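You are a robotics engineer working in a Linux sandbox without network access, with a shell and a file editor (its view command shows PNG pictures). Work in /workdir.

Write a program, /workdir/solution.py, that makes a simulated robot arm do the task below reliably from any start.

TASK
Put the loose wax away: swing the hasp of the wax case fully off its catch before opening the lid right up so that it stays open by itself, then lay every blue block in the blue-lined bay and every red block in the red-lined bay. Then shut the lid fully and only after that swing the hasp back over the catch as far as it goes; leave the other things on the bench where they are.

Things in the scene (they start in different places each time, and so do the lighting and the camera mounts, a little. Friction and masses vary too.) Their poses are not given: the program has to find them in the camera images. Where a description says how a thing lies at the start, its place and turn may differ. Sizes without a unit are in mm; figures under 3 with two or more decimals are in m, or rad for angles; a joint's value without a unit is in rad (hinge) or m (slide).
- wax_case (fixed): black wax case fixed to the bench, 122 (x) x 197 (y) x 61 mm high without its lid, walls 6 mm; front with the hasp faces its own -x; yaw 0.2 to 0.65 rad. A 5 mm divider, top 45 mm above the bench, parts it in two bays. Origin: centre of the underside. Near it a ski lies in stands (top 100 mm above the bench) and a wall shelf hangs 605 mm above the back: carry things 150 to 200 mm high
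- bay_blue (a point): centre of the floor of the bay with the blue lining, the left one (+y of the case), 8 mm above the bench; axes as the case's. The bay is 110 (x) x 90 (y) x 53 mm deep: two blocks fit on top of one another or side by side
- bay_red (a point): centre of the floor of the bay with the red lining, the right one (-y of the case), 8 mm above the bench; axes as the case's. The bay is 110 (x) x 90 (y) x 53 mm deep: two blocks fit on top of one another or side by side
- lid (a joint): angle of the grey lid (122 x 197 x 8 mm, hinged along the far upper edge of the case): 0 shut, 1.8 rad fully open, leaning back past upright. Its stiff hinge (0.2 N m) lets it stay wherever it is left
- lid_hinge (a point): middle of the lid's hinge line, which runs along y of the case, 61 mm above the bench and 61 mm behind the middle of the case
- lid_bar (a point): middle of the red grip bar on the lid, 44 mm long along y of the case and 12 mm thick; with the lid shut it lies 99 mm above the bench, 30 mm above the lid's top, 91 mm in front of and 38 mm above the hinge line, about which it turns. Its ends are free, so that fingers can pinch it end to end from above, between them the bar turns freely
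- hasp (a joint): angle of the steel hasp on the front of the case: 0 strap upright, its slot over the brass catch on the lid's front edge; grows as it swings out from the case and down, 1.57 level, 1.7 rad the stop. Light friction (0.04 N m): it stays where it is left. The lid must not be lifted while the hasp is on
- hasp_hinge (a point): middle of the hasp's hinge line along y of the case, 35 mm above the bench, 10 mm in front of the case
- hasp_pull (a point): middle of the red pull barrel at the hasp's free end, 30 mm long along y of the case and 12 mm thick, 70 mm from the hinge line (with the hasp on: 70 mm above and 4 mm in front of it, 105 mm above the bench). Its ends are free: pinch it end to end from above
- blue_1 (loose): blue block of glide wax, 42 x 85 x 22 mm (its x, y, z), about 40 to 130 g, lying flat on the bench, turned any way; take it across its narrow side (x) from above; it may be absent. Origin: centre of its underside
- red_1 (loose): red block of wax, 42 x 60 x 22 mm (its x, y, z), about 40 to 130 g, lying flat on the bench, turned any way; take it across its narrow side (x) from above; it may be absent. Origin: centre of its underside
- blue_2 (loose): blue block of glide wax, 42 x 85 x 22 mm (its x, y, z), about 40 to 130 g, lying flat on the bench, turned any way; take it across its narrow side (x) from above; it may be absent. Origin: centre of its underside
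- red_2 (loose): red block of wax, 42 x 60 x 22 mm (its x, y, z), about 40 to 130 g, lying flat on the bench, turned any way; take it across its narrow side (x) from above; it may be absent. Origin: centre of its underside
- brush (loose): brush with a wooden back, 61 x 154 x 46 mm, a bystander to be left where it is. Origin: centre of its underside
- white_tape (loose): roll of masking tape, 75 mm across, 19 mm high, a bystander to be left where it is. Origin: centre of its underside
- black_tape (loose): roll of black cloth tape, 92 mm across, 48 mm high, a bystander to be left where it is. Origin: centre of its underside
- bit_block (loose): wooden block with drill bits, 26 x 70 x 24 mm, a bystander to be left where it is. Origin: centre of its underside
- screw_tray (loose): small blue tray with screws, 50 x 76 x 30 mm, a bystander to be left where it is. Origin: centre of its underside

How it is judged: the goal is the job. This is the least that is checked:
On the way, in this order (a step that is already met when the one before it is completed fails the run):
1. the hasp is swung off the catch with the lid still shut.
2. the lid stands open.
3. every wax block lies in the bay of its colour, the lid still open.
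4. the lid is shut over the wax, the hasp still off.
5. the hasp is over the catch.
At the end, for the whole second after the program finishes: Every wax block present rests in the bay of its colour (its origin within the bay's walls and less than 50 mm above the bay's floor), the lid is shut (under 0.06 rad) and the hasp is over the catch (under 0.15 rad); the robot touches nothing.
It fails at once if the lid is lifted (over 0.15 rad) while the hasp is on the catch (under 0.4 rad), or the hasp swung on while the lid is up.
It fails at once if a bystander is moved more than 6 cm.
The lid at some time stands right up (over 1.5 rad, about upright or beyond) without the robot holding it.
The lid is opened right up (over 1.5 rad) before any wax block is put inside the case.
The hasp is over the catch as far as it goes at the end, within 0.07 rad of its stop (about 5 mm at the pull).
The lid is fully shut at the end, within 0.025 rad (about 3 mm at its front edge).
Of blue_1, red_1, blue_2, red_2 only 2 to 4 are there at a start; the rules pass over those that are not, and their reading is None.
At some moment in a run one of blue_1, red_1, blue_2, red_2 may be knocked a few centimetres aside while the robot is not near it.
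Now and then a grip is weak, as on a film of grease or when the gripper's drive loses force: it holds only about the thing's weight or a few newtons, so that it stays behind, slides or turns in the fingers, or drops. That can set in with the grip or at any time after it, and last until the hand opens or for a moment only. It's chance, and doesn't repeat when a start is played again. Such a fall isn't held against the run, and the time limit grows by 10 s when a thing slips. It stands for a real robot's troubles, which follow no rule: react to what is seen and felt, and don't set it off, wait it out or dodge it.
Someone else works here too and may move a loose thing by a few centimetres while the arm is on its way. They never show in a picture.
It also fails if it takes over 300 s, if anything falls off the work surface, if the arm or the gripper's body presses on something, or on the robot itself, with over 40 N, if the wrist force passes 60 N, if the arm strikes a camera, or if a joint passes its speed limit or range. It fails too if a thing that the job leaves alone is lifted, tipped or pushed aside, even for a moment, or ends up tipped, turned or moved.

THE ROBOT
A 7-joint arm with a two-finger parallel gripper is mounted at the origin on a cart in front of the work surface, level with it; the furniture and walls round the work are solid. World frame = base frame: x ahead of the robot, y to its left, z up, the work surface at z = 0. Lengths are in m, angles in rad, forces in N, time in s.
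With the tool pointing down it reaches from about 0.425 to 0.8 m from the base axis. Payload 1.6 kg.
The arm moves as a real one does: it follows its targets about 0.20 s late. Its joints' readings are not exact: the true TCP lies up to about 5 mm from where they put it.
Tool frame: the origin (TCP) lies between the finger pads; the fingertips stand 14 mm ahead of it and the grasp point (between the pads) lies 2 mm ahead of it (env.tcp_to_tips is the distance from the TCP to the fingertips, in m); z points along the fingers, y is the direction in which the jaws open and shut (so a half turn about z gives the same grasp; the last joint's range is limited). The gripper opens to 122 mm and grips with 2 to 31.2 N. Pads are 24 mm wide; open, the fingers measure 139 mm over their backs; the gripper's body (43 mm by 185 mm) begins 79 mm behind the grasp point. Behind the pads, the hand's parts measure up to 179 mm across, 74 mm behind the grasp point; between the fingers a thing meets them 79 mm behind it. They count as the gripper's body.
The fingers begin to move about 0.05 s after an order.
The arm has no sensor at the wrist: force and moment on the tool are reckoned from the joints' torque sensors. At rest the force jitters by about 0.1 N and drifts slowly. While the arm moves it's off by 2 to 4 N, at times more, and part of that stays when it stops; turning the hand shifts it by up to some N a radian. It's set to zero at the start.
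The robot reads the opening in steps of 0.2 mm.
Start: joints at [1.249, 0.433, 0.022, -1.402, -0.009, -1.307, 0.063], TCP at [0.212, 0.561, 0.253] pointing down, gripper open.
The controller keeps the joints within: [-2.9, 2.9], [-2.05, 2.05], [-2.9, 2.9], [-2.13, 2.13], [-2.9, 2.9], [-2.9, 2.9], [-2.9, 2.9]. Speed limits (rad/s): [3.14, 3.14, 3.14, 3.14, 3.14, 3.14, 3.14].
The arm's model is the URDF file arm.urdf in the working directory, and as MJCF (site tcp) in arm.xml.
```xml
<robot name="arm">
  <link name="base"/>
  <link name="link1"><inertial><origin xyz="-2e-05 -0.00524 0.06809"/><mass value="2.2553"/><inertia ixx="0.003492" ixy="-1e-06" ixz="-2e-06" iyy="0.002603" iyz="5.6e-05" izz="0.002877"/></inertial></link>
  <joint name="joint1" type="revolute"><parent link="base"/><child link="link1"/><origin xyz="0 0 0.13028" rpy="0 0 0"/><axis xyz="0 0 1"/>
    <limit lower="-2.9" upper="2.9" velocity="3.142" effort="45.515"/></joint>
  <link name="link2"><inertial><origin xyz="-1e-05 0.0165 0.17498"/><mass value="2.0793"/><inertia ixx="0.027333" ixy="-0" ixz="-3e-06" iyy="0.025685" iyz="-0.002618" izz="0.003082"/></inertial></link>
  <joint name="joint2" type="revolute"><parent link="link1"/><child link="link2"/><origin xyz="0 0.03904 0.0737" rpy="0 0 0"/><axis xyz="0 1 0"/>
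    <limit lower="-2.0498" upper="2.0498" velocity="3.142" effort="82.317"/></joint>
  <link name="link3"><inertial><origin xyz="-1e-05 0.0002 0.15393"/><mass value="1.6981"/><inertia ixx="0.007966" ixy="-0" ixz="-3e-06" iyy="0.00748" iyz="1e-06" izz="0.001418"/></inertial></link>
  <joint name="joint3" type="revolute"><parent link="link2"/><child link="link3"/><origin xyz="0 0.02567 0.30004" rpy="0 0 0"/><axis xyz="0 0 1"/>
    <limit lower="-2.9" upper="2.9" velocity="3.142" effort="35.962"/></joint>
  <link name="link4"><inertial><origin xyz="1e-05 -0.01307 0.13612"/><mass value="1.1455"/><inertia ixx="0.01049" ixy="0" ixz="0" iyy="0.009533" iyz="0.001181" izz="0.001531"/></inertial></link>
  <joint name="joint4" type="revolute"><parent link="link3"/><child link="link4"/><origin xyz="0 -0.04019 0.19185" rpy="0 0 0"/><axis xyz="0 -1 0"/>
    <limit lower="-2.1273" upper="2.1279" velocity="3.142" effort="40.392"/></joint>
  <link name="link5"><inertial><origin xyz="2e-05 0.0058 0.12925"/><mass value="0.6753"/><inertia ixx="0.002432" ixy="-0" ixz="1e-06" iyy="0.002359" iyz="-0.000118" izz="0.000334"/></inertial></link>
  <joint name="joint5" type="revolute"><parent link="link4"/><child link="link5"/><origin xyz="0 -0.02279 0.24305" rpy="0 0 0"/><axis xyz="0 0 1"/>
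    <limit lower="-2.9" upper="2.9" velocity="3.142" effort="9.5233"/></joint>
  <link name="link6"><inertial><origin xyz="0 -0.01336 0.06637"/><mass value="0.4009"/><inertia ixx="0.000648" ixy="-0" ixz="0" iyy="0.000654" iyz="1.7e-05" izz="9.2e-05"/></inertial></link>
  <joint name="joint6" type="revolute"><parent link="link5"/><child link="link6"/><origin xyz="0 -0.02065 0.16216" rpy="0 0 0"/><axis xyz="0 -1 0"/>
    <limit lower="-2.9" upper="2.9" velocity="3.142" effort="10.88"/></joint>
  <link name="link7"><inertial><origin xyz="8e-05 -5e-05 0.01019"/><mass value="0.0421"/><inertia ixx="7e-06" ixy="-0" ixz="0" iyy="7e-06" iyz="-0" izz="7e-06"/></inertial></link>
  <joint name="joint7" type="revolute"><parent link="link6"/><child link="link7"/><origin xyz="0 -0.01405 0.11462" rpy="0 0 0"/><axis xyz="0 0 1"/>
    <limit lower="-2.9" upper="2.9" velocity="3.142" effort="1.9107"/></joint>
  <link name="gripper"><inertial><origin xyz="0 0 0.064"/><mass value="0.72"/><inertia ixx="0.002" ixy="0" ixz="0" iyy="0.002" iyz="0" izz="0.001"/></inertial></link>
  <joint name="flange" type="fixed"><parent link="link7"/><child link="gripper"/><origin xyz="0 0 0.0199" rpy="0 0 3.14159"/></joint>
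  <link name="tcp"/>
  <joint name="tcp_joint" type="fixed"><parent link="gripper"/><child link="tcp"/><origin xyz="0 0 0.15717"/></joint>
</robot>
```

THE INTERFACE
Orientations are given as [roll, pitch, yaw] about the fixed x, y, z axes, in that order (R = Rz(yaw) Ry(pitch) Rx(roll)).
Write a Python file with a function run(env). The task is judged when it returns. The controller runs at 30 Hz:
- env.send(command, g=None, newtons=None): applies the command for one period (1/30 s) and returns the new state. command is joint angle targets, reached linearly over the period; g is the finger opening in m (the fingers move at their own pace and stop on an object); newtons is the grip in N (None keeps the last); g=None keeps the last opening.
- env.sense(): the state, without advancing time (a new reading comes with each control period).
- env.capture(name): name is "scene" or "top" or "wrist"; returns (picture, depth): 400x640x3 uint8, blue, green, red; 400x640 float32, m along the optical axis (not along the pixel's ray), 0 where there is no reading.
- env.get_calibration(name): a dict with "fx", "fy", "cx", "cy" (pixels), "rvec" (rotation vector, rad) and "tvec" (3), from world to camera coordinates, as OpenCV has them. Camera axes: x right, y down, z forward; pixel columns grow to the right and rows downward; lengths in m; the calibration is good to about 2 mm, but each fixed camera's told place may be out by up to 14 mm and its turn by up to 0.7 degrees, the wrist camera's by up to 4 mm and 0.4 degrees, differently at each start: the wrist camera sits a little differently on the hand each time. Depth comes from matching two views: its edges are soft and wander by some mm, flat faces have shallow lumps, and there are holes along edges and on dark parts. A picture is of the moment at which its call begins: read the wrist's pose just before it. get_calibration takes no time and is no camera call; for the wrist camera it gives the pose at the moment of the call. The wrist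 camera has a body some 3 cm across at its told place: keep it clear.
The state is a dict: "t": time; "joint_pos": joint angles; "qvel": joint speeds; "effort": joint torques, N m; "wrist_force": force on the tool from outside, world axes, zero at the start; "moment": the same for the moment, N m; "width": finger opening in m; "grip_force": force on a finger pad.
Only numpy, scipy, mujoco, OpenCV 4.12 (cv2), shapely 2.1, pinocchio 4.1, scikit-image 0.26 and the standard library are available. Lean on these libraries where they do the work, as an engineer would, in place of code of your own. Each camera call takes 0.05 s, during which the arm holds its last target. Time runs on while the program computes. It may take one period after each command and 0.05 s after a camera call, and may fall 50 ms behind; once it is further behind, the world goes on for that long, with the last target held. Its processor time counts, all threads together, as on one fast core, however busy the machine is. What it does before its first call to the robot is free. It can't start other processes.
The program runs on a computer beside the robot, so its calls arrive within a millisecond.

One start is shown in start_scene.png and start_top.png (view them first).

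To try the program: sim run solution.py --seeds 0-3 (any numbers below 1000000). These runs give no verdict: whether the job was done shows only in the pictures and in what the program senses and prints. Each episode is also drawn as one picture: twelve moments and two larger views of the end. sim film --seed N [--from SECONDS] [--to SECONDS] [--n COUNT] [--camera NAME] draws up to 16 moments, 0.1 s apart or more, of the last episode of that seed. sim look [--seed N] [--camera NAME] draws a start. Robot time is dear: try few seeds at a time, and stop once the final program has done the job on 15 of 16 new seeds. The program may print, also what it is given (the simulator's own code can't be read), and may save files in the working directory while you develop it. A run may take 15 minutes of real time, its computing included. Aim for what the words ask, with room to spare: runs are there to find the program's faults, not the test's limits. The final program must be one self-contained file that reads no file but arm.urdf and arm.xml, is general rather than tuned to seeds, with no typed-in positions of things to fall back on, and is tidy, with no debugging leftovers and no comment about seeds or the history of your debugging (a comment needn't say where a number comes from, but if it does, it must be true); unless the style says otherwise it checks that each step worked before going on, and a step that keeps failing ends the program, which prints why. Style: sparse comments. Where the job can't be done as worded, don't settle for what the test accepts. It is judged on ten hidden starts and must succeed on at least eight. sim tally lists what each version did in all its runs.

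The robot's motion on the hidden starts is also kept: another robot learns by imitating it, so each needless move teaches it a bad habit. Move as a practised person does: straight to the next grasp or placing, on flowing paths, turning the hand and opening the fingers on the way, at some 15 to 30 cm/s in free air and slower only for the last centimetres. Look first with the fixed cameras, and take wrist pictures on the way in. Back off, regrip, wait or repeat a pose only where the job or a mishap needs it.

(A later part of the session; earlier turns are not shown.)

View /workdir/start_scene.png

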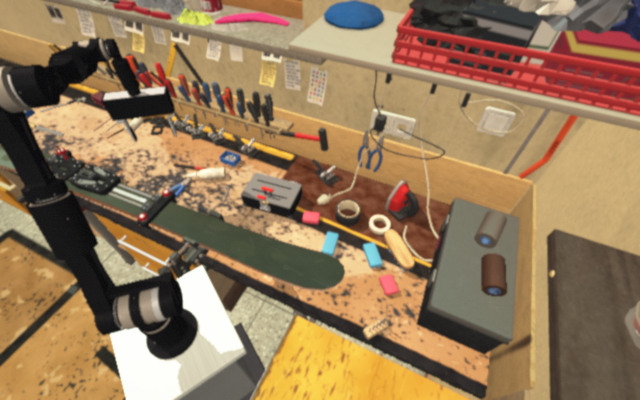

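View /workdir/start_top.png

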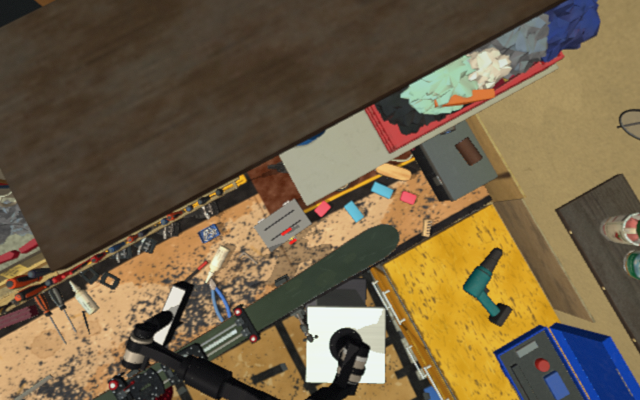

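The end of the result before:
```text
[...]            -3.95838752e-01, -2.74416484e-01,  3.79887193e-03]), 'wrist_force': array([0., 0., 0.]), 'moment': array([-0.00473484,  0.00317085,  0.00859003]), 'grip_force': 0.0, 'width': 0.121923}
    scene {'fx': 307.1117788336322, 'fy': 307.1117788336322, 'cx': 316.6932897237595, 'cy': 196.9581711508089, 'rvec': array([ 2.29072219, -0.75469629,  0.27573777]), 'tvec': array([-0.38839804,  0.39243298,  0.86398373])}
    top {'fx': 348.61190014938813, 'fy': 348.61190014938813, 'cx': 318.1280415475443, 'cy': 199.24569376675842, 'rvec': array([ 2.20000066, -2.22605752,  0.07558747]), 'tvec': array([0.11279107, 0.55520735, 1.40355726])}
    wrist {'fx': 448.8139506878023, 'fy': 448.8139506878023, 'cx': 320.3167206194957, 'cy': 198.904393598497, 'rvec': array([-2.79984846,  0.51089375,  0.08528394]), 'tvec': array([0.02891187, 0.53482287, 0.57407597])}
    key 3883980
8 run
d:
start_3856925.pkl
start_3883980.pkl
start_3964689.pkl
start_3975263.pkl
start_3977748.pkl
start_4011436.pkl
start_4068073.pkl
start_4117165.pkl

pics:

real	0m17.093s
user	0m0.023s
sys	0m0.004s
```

```bash
cd /workdir; i=0; for k in 3856925 4117165 3964689 4068073 4011436 3975263 3977748 3883980; do mv d/start_$k.pkl d/s$i.pkl; i=$((i+1)); done
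cat > v.py <<'E'
import numpy as np, cv2, pickle, mujoco
def cloud(dep,c):
    R=cv2.Rodrigues(c['rvec'])[0]; v,u=np.mgrid[:400,:640]
    P=np.dstack([(u-c['cx'])/c['fx']*dep,(v-c['cy'])/c['fy']*dep,dep])
    return (P-c['tvec'])@R
def ortho(img,c,z,x0=0.15,x1=0.95,y0=-0.55,y1=0.65,res=0.002):
    xs=np.arange(x1,x0,-res); ys=np.arange(y1,y0,-res)
    X,Y=np.meshgrid(xs,ys,indexing='ij'); R=cv2.Rodrigues(c['rvec'])[0]
    P=np.dstack([X,Y,X*0+z])@R.T+c['tvec']
    return cv2.remap(img,(P[...,0]/P[...,2]*c['fx']+c['cx']).astype('f'),(P[...,1]/P[...,2]*c['fy']+c['cy']).astype('f'),cv2.INTER_LINEAR)
E
cat > t1.py <<'E'
from v import *
o=pickle.load(open('d/s0.pkl','rb'))
m=mujoco.MjModel.from_xml_path('arm.xml');d=mujoco.MjData(m);d.qpos[:]=o['s']['joint_pos'];mujoco.mj_kinematics(m,d)
Rt=d.site_xmat[0].reshape(3,3);pt=d.site_xpos[0];print(pt,Rt)
for n in ['scene','top','wrist']:
    c=o[n][2];R=cv2.Rodrigues(c['rvec'])[0];p=-R.T@c['tvec'];print(n,p)
print(Rt.T@(p-pt), Rt.T@R.T)
rows=[]
for n in ['scene','top','wrist']:
    img,dep,c=o[n];P=cloud(dep,c)
    h=cv2.applyColorMap(np.clip((P[...,2]+.03)/.18*255,0,255).astype('u1'),cv2.COLORMAP_TURBO);h[dep==0]=0
    rows.append(np.hstack([img,h]))
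cv2.imwrite('d/a.png',np.vstack(rows))
for n in ['scene','top']:
    T=[ortho(pickle.load(open(f'd/s{i}.pkl','rb'))[n][0],pickle.load(open(f'd/s{i}.pkl','rb'))[n][2],.022) for i in range(8)]
    T.append(T[0]*0)
    cv2.imwrite(f'd/{n}.png',np.vstack([np.hstack(T[i:i+3]) for i in (0,3,6)]))
E
python t1.py
```

View /workdir/d/a.png

View /workdir/d/scene.png

View /workdir/d/top.png

```text
[0.21044107 0.56223936 0.25225386] [[ 3.54376396e-01  9.35091646e-01 -4.58075162e-03]
 [ 9.35102752e-01 -3.54369684e-01  2.22929474e-03]
 [ 4.61315388e-04 -5.07348288e-03 -9.99987023e-01]]
scene [ 0.16420465 -0.49259743  0.90229882]
top [0.50834668 0.14690127 1.4342567 ]
wrist [0.21593858 0.64605044 0.39041634]
[ 0.0803839  -0.02526039 -0.13799903] [[ 4.24692231e-04 -9.55145856e-01 -2.96135463e-01]
 [ 9.99999769e-01  5.62545354e-04 -3.80301398e-04]
 [ 5.29832933e-04 -2.96135234e-01  9.55145875e-01]]
```

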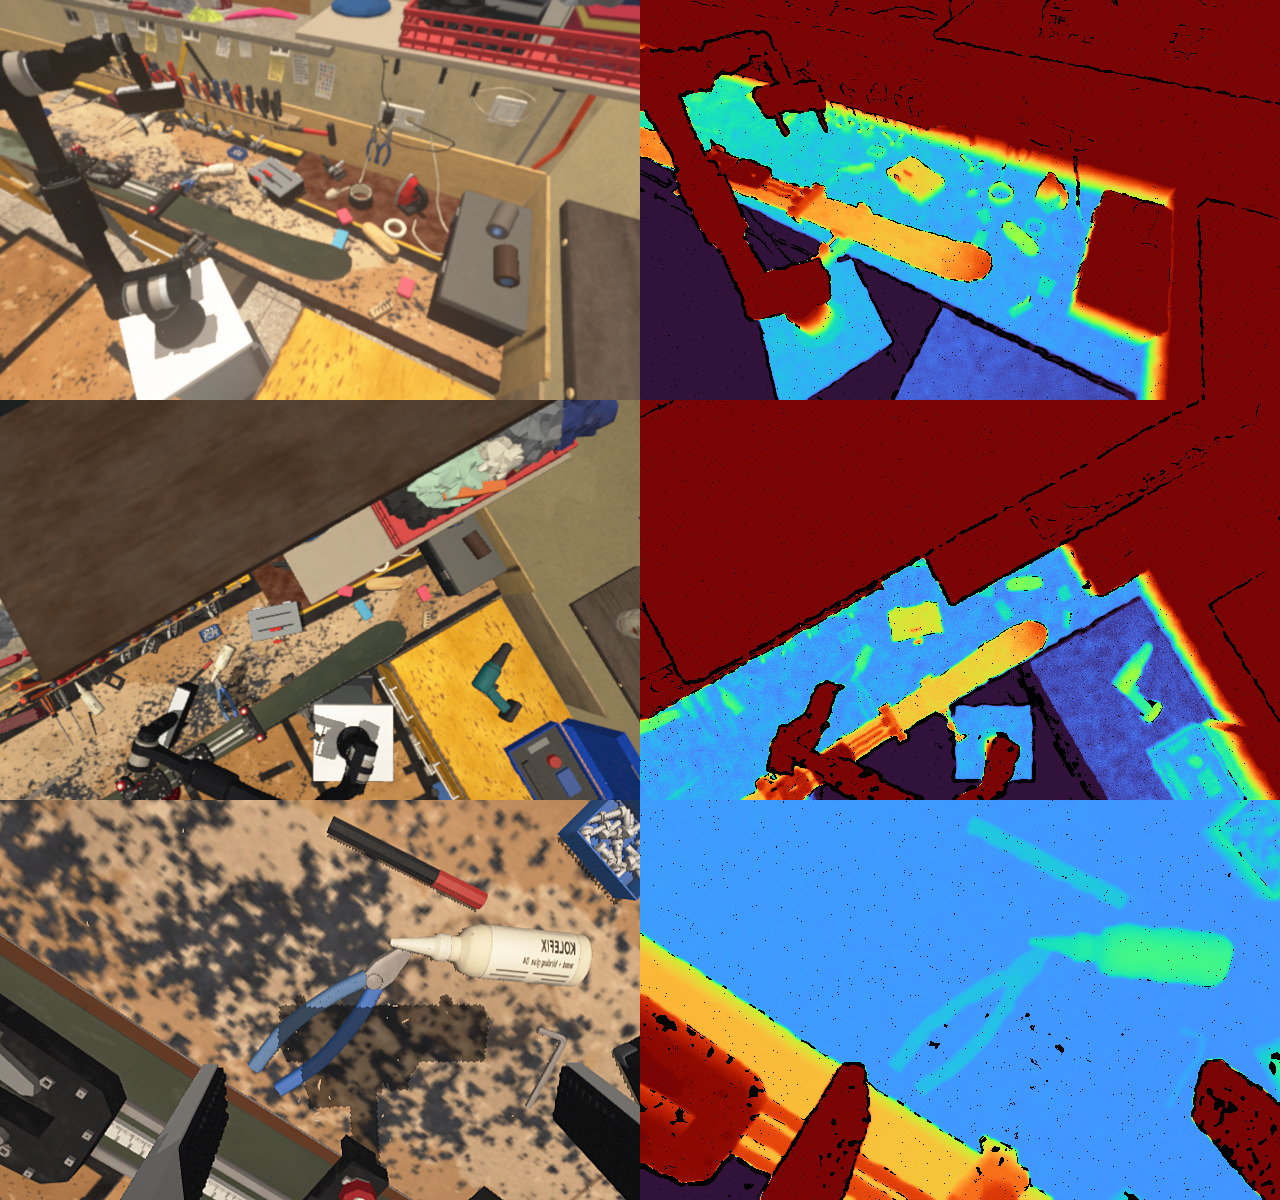

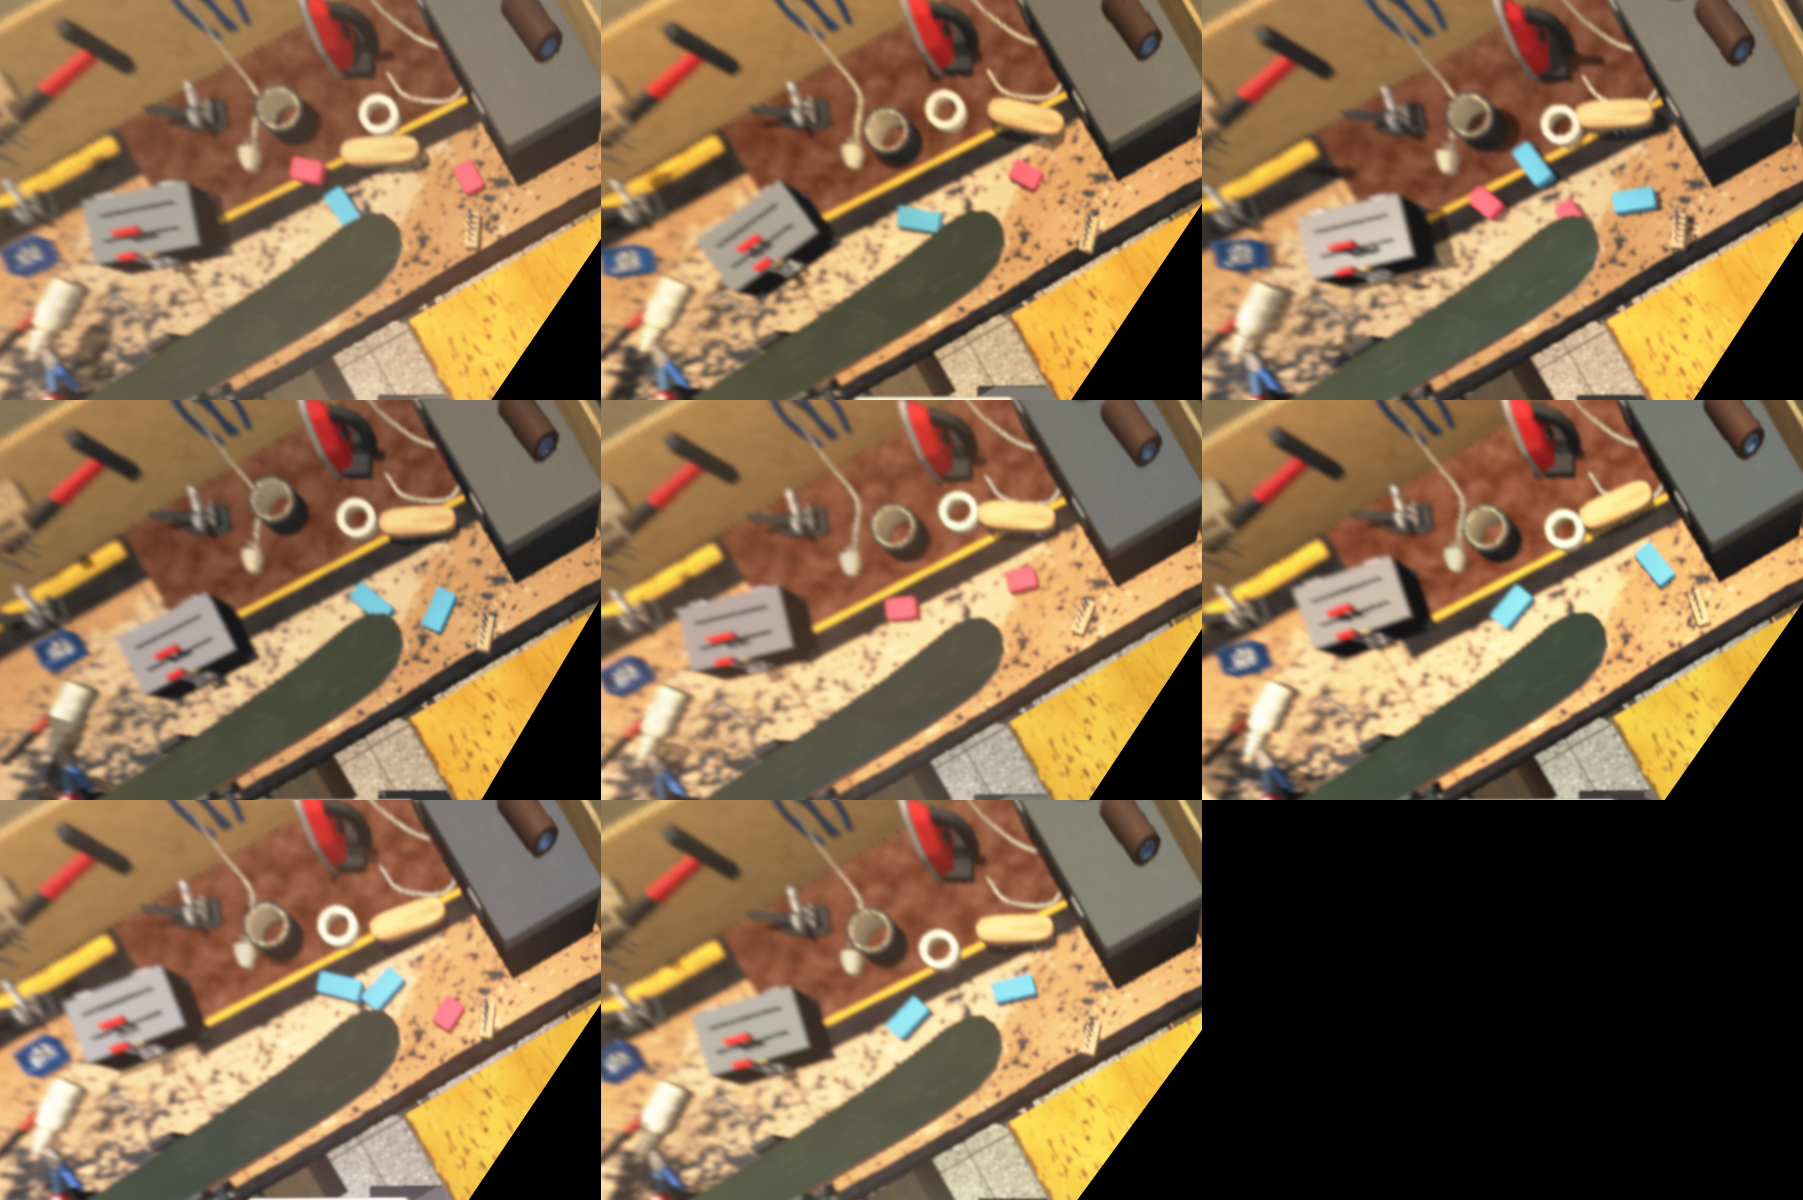

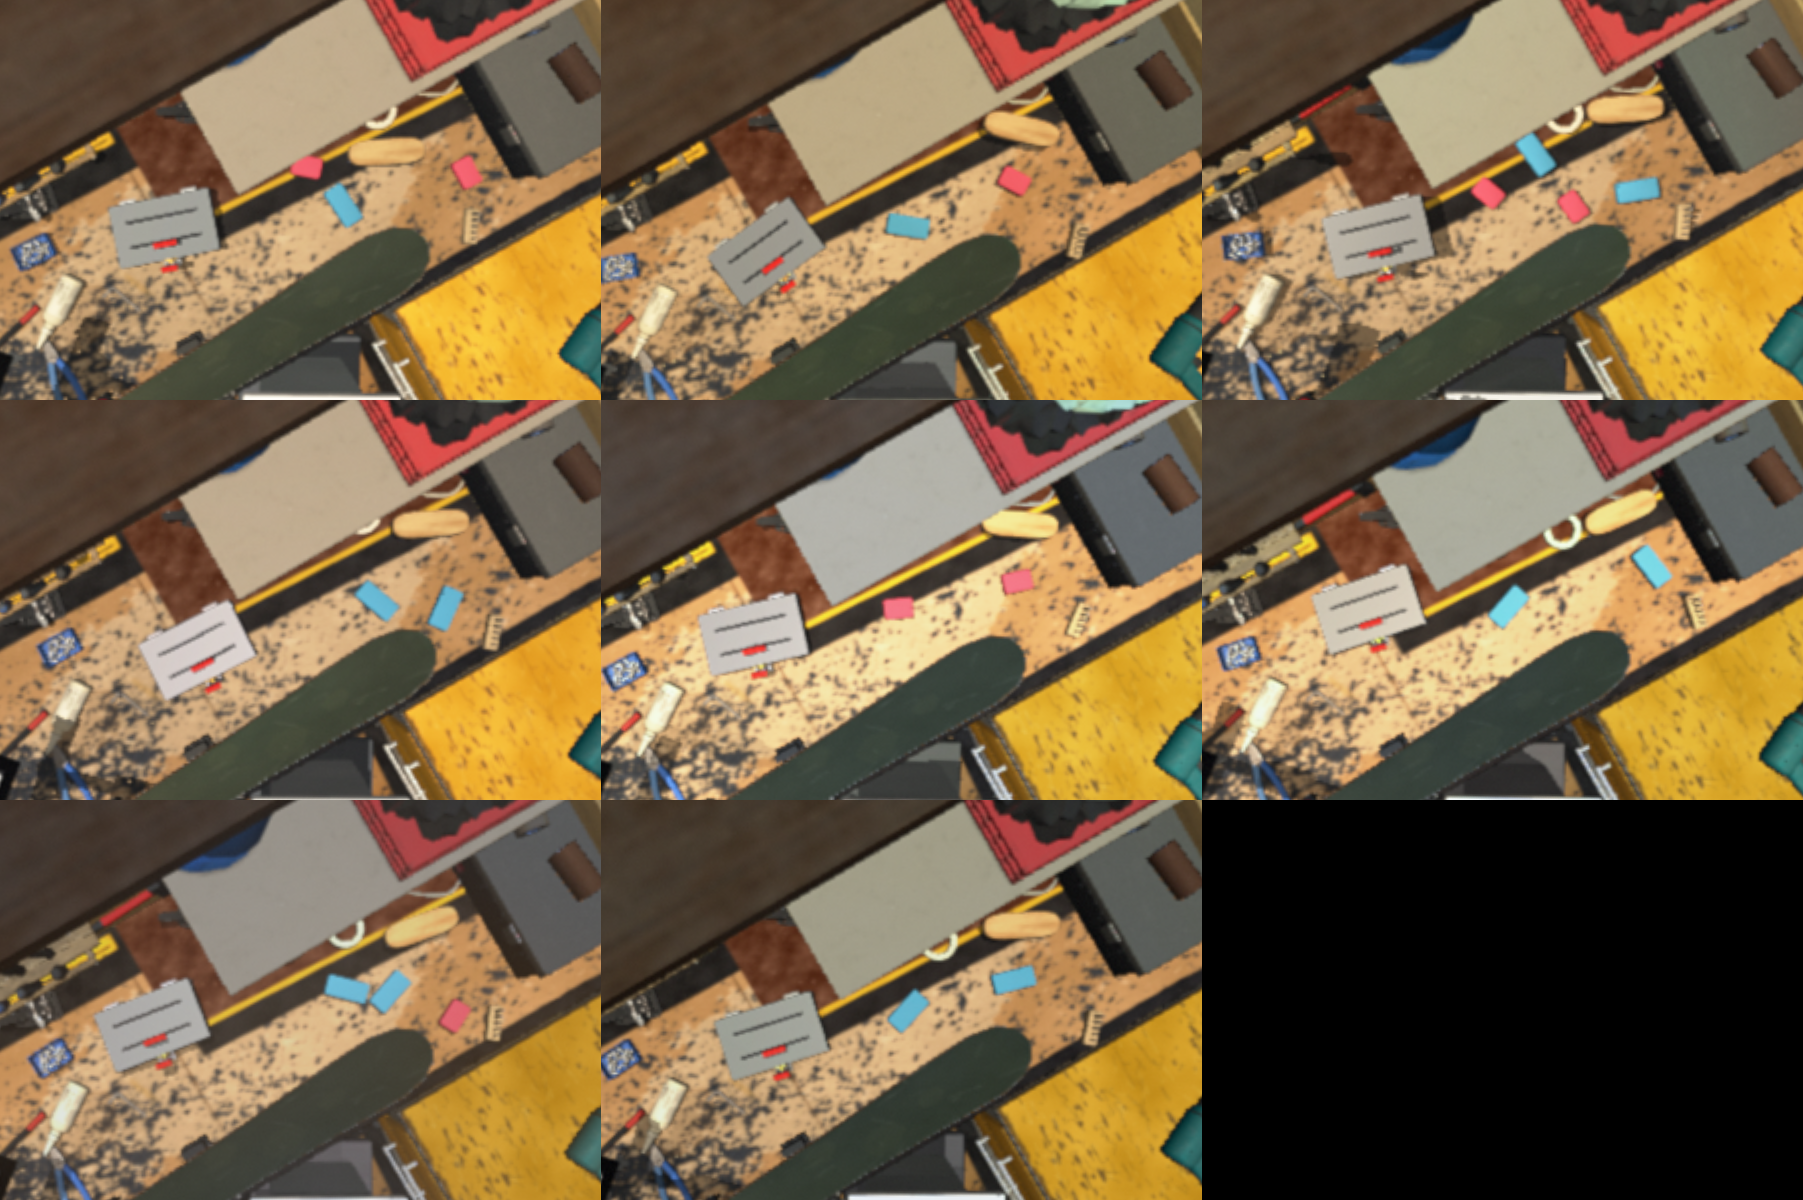

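```bash
cd /workdir; cat > t2.py <<'E'
from v import *
res=.004
def hm(zlo,zhi):
    H=np.full((300,400),-1.)
    for i in [0]:
        o=pickle.load(open(f'd/s{i}.pkl','rb'))
        for n in ['scene','top','scene2','top2']:
            img,dep,c=o[n];P=cloud(dep,c)[dep>0];P=P[(P[:,2]<zhi)&(P[:,2]>zlo)]
            a=((1.2-P[:,0])/res).astype(int);b=((.9-P[:,1])/res).astype(int);k=(a>=0)&(a<300)&(b>=0)&(b<400)
            np.maximum.at(H,(a[k],b[k]),P[k,2])
    h=cv2.applyColorMap(np.clip((H-zlo)/(zhi-zlo)*255,0,255).astype('u1'),cv2.COLORMAP_TURBO);h[H<-.5]=0
    h=cv2.resize(h,None,fx=2.5,fy=2.5,interpolation=0)
    for x in np.arange(0,1.2,.1): r=int((1.2-x)/res*2.5);cv2.line(h,(0,r),(1000,r),(200,200,200));cv2.putText(h,f'{x:.1f}',(0,r),0,.5,(255,255,255),2)
    for y in np.arange(-.6,.9,.1): r=int((.9-y)/res*2.5);cv2.line(h,(r,0),(r,750),(200,200,200));cv2.putText(h,f'{y:.1f}',(r,15),0,.5,(255,255,255),2)
    return h
cv2.imwrite('d/a.png',np.vstack([hm(-.03,.27),hm(.27,1.07)]))
for i in range(8):
    o=pickle.load(open(f'd/s{i}.pkl','rb'))
    for n in ['scene','top','wrist']:
        img,dep,c=o[n];P=cloud(dep,c)[dep>0]
        k=(abs(P[:,2])<.03)&(P[:,0]>.42)&(P[:,0]<.7)&(P[:,1]>-.25)&(P[:,1]<.6) if n!='wrist' else abs(P[:,2])<.02
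        Q=P[k]
        for it in range(5):
            A=np.c_[Q[:,:2]-[.5,.1 if n!='wrist' else .55],np.ones(len(Q))];w=np.linalg.lstsq(A,Q[:,2],rcond=None)[0];r=Q[:,2]-A@w;Q=Q[abs(r)<2.2*r.std()]
        print(i,n,w.round(4),r.std().round(4))
E
python t2.py
```

View /workdir/d/a.png

```text
0 scene [-0.0038  0.0102  0.012 ] 0.0021
0 top [-0.003   0.0012  0.0062] 0.0035
0 wrist [-0.0029  0.002   0.0047] 0.0007
1 scene [0.0011 0.0084 0.0009] 0.0022
1 top [-0.0023  0.0078 -0.0024] 0.0033
1 wrist [0.0007 0.0002 0.0054] 0.0007
2 scene [0.0047 0.013  0.0005] 0.0022
2 top [-0.002   0.0045  0.0066] 0.0035
2 wrist [ 0.0057 -0.      0.0056] 0.0007
3 scene [ 0.0054 -0.0041 -0.0058] 0.0022
3 top [-0.0119 -0.0065  0.011 ] 0.0034
3 wrist [-0.0007  0.0005  0.0039] 0.0007
4 scene [-0.0043  0.0001  0.0018] 0.0022
4 top [-0.0054  0.0022 -0.0104] 0.0034
4 wrist [ 0.0008 -0.0002 -0.0001] 0.0007
5 scene [-0.0036 -0.0041 -0.0018] 0.0022
5 top [-0.0085  0.0007 -0.0019] 0.0036
5 wrist [0.0036 0.0011 0.0023] 0.0007
6 scene [0.0034 0.0032 0.0076] 0.0024
6 top [-0.0006 -0.0056  0.0064] 0.0037
6 wrist [-0.0001 -0.0001  0.004 ] 0.0007
7 scene [-0.0048  0.0041 -0.0044] 0.0024
7 top [ 0.0128  0.0015 -0.0013] 0.0035
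7 wrist [ 0.0024 -0.0033  0.0067] 0.0007
```

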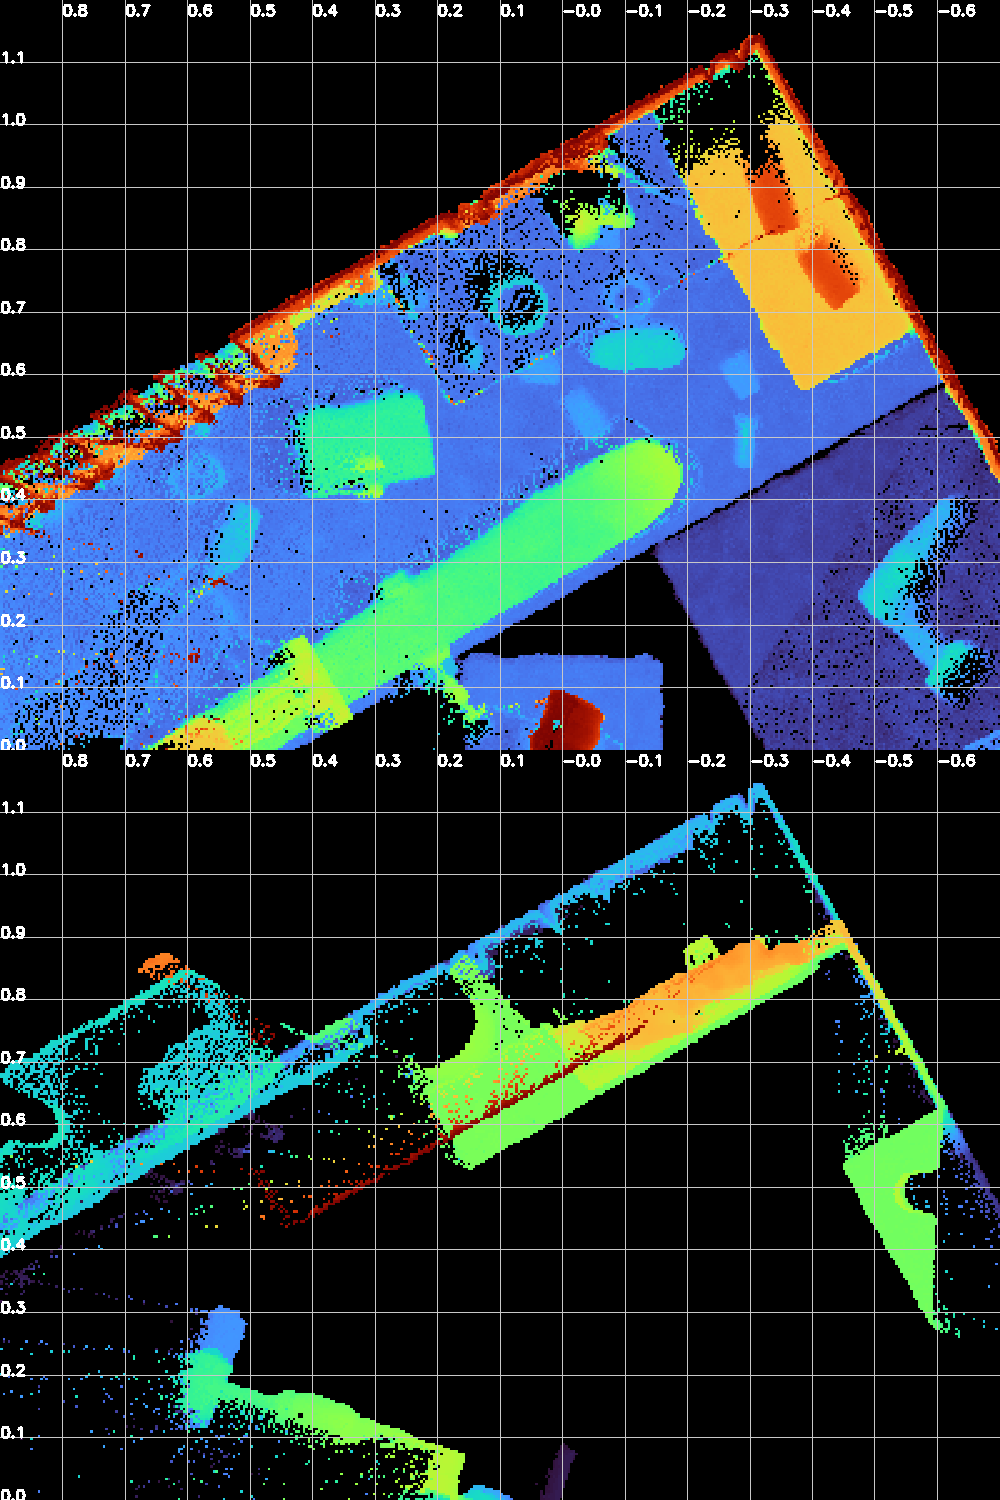

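```bash
cd /workdir; cat > t3.py <<'E'
from v import *
from scipy.spatial.transform import Rotation as Ro
from scipy.spatial import cKDTree
m=mujoco.MjModel.from_xml_path('arm.xml');d=mujoco.MjData(m)
def fk(q):
    d.qpos[:]=q;mujoco.mj_kinematics(m,d);mujoco.mj_comPos(m,d);return d.site_xpos[0].copy(),d.site_xmat[0].reshape(3,3).copy()
def ik(p,yaw,q3):
    az=np.arctan2(p[1],p[0]);q=np.array([az-.7*q3,.5,q3,-1.6,0,-1.1,az-yaw+.5*q3]);R=Ro.from_euler('xyz',[np.pi,0,yaw]).as_matrix();J=np.zeros((6,7));f=[0,1,3,4,5,6]
    for i in range(50):
        a,B=fk(q);e=np.r_[p-a,Ro.from_matrix(R@B.T).as_rotvec()];mujoco.mj_jacSite(m,d,J[:3],J[3:],0);q[f]+=np.clip(np.linalg.solve(J[:,f],e),-.2,.2)
    return q
o=pickle.load(open('d/s1.pkl','rb'))
P=np.vstack([cloud(o[n][1],o[n][2])[o[n][1]>0] for n in ['scene','top']])
S=P[(P[:,0]>.5)&(P[:,0]<.68)&(P[:,1]>.03)&(P[:,1]<.22)&(P[:,2]>.55)&(P[:,2]<.7)];print('shelf',np.percentile(S[:,2],[.5,2,10,50,90]))
S=S[S[:,2]>.62];S[:,2]=.605;T=cKDTree(S)
for c,cy in [((.53,.28),.65),((.45,.3),.65),((.49,.32),.42),((.45,.3),.2)]:
  for q3 in [0,.4,.8,1.1]:
    print(c,cy,q3,end=': ')
    for l in [(-.141,0,.03),(0,-.047,.02),(0,-.047,.18),(.119,0,.14),(.119,0,.225)]:
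        p=Ro.from_euler('z',cy).apply(l)+[*c,0];q=ik(p,cy+np.pi,q3);fk(q)
        seg=np.linspace(d.xpos[4],d.xpos[6],20)
        print('q4 %.2f q7 %.2f sh %.3f |'%(q[3],q[6],T.query(seg)[0].min()),end=' ')
    print()
ims=[]
for i in range(8):
    o=pickle.load(open(f'd/s{i}.pkl','rb'));p,R=fk(o['s']['joint_pos'])
    for n in ['wrist','wrist2']:
        img,dep,c=o[n];Q=(cloud(dep,c)[(dep>0)&(dep<.2)]-p)@R*1000
        out=[]
        for s in (1,-1):
            F=Q[Q[:,1]*s>0];G=F[(F[:,2]>-12)&(F[:,2]<6)];H=G[abs(G[:,0])<6]
            out+=[np.percentile(G[:,0],90),np.median(H[:,1]),np.percentile(F[:,2],99)]
        print(i,np.round(out,1))
    if i<2:
        im=np.zeros((500,1500,3),'u1')
        for a,b,ox,oy in [(1,2,400,350),(0,2,950,350),(1,0,400,100)]:
            u=(Q[:,a]*5+ox).astype(int);v=(Q[:,b]*5+oy).astype(int);k=(u>=0)&(u<1500)&(v>=0)&(v<500);im[v[k],u[k]]=255 if b else (0,255,0)
        ims.append(im)
cv2.imwrite('d/a.png',np.vstack(ims))
E
python t3.py
```

View /workdir/d/a.png

```text
shelf [0.58371646 0.60401957 0.61408879 0.61718168 0.62108233]
(0.53, 0.28) 0.65 0: q4 -2.04 q7 -3.28 sh 0.271 | q4 -1.63 q7 -3.33 sh 0.208 | q4 -1.48 q7 -3.33 sh 0.134 | q4 -1.16 q7 -3.23 sh 0.186 | q4 -1.03 q7 -3.23 sh 0.154 | 
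(0.53, 0.28) 0.65 0.4: q4 -2.12 q7 -3.02 sh 0.263 | q4 -1.71 q7 -3.06 sh 0.192 | q4 -1.55 q7 -3.16 sh 0.125 | q4 -1.24 q7 -3.05 sh 0.157 | q4 -1.11 q7 -3.08 sh 0.134 | 
(0.53, 0.28) 0.65 0.8: q4 -2.18 q7 -2.78 sh 0.258 | q4 -1.78 q7 -2.81 sh 0.192 | q4 -1.62 q7 -3.00 sh 0.119 | q4 -1.31 q7 -2.87 sh 0.138 | q4 -1.18 q7 -2.93 sh 0.112 | 
(0.53, 0.28) 0.65 1.1: q4 -2.22 q7 -2.59 sh 0.256 | q4 -1.83 q7 -2.63 sh 0.208 | q4 -1.66 q7 -2.86 sh 0.117 | q4 -1.35 q7 -2.74 sh 0.139 | q4 -1.22 q7 -2.81 sh 0.101 | 
(0.45, 0.3) 0.65 0: q4 -2.20 q7 -3.14 sh 0.327 | q4 -1.82 q7 -3.23 sh 0.249 | q4 -1.67 q7 -3.23 sh 0.181 | q4 -1.37 q7 -3.14 sh 0.222 | q4 -1.25 q7 -3.14 sh 0.197 | 
(0.45, 0.3) 0.65 0.4: q4 -2.27 q7 -2.90 sh 0.317 | q4 -1.90 q7 -2.95 sh 0.229 | q4 -1.73 q7 -3.08 sh 0.176 | q4 -1.44 q7 -2.96 sh 0.195 | q4 -1.32 q7 -2.99 sh 0.179 | 
(0.45, 0.3) 0.65 0.8: q4 -2.33 q7 -2.67 sh 0.307 | q4 -1.97 q7 -2.69 sh 0.217 | q4 -1.79 q7 -2.94 sh 0.170 | q4 -1.51 q7 -2.77 sh 0.169 | q4 -1.39 q7 -2.83 sh 0.156 | 
(0.45, 0.3) 0.65 1.1: q4 -2.37 q7 -2.49 sh 0.299 | q4 -2.01 q7 -2.50 sh 0.217 | q4 -1.83 q7 -2.81 sh 0.165 | q4 -1.56 q7 -2.63 sh 0.155 | q4 -1.43 q7 -2.70 sh 0.138 | 
(0.49, 0.32) 0.42 0: q4 -2.08 q7 -2.86 sh 0.318 | q4 -1.72 q7 -3.01 sh 0.238 | q4 -1.57 q7 -3.01 sh 0.172 | q4 -1.22 q7 -2.96 sh 0.202 | q4 -1.09 q7 -2.96 sh 0.173 | 
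(0.49, 0.32) 0.42 0.4: q4 -2.15 q7 -2.60 sh 0.301 | q4 -1.80 q7 -2.73 sh 0.214 | q4 -1.64 q7 -2.85 sh 0.163 | q4 -1.29 q7 -2.78 sh 0.172 | q4 -1.16 q7 -2.81 sh 0.153 | 
(0.49, 0.32) 0.42 0.8: q4 -2.22 q7 -2.36 sh 0.284 | q4 -1.87 q7 -2.48 sh 0.203 | q4 -1.70 q7 -2.69 sh 0.154 | q4 -1.36 q7 -2.60 sh 0.148 | q4 -1.23 q7 -2.65 sh 0.128 | 
(0.49, 0.32) 0.42 1.1: q4 -2.26 q7 -2.17 sh 0.270 | q4 -1.91 q7 -2.30 sh 0.207 | q4 -1.74 q7 -2.56 sh 0.147 | q4 -1.41 q7 -2.46 sh 0.143 | q4 -1.28 q7 -2.53 sh 0.113 | 
(0.45, 0.3) 0.2 0: q4 -2.16 q7 -2.54 sh 0.354 | q4 -1.88 q7 -2.77 sh 0.257 | q4 -1.72 q7 -2.77 sh 0.188 | q4 -1.39 q7 -2.77 sh 0.188 | q4 -1.27 q7 -2.77 sh 0.154 | 
(0.45, 0.3) 0.2 0.4: q4 -2.24 q7 -2.29 sh 0.336 | q4 -1.96 q7 -2.49 sh 0.239 | q4 -1.79 q7 -2.64 sh 0.184 | q4 -1.47 q7 -2.59 sh 0.167 | q4 -1.35 q7 -2.62 sh 0.141 | 
(0.45, 0.3) 0.2 0.8: q4 -2.30 q7 -2.06 sh 0.317 | q4 -2.02 q7 -2.23 sh 0.227 | q4 -1.85 q7 -2.50 sh 0.181 | q4 -1.54 q7 -2.40 sh 0.148 | q4 -1.41 q7 -2.46 sh 0.123 | 
(0.45, 0.3) 0.2 1.1: q4 -2.34 q7 -1.88 sh 0.300 | q4 -2.07 q7 -2.04 sh 0.225 | q4 -1.88 q7 -2.39 sh 0.177 | q4 -1.58 q7 -2.25 sh 0.142 | q4 -1.45 q7 -2.33 sh 0.110 | 
0 [ 10.2  62.   22.5  10.  -60.   20.3]
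0 [ 10.3  62.   19.4  10.1 -59.9  17.8]
1 [ 10.6  58.1  20.3  10.2 -63.8  18.8]
1 [ 10.5  58.   21.   10.4 -63.9  16.9]
2 [  8.7  61.5  22.7   9.4 -60.7  20.4]
2 [  8.6  61.4  22.1   9.5 -60.7  20.1]
3 [ 11.8  61.4  19.6  12.1 -61.2  19.4]
3 [ 11.8  61.3  21.8  12.2 -61.2  13.9]
4 [ 12.6  61.1  24.3  12.4 -61.3  21.1]
4 [ 12.5  61.2  27.9  12.5 -61.3  20.3]
5 [ 14.2  62.1  21.3  14.6 -60.2  20.7]
5 [ 14.2  62.   23.5  14.6 -60.2  16.4]
6 [ 11.5  62.8  23.9  11.7 -60.2  15.3]
6 [ 11.4  62.7  20.7  11.6 -60.2  16.3]
7 [ 12.1  59.4  21.7  11.9 -62.2  16.2]
7 [ 12.2  59.3  20.4  11.9 -62.3  20.2]
```

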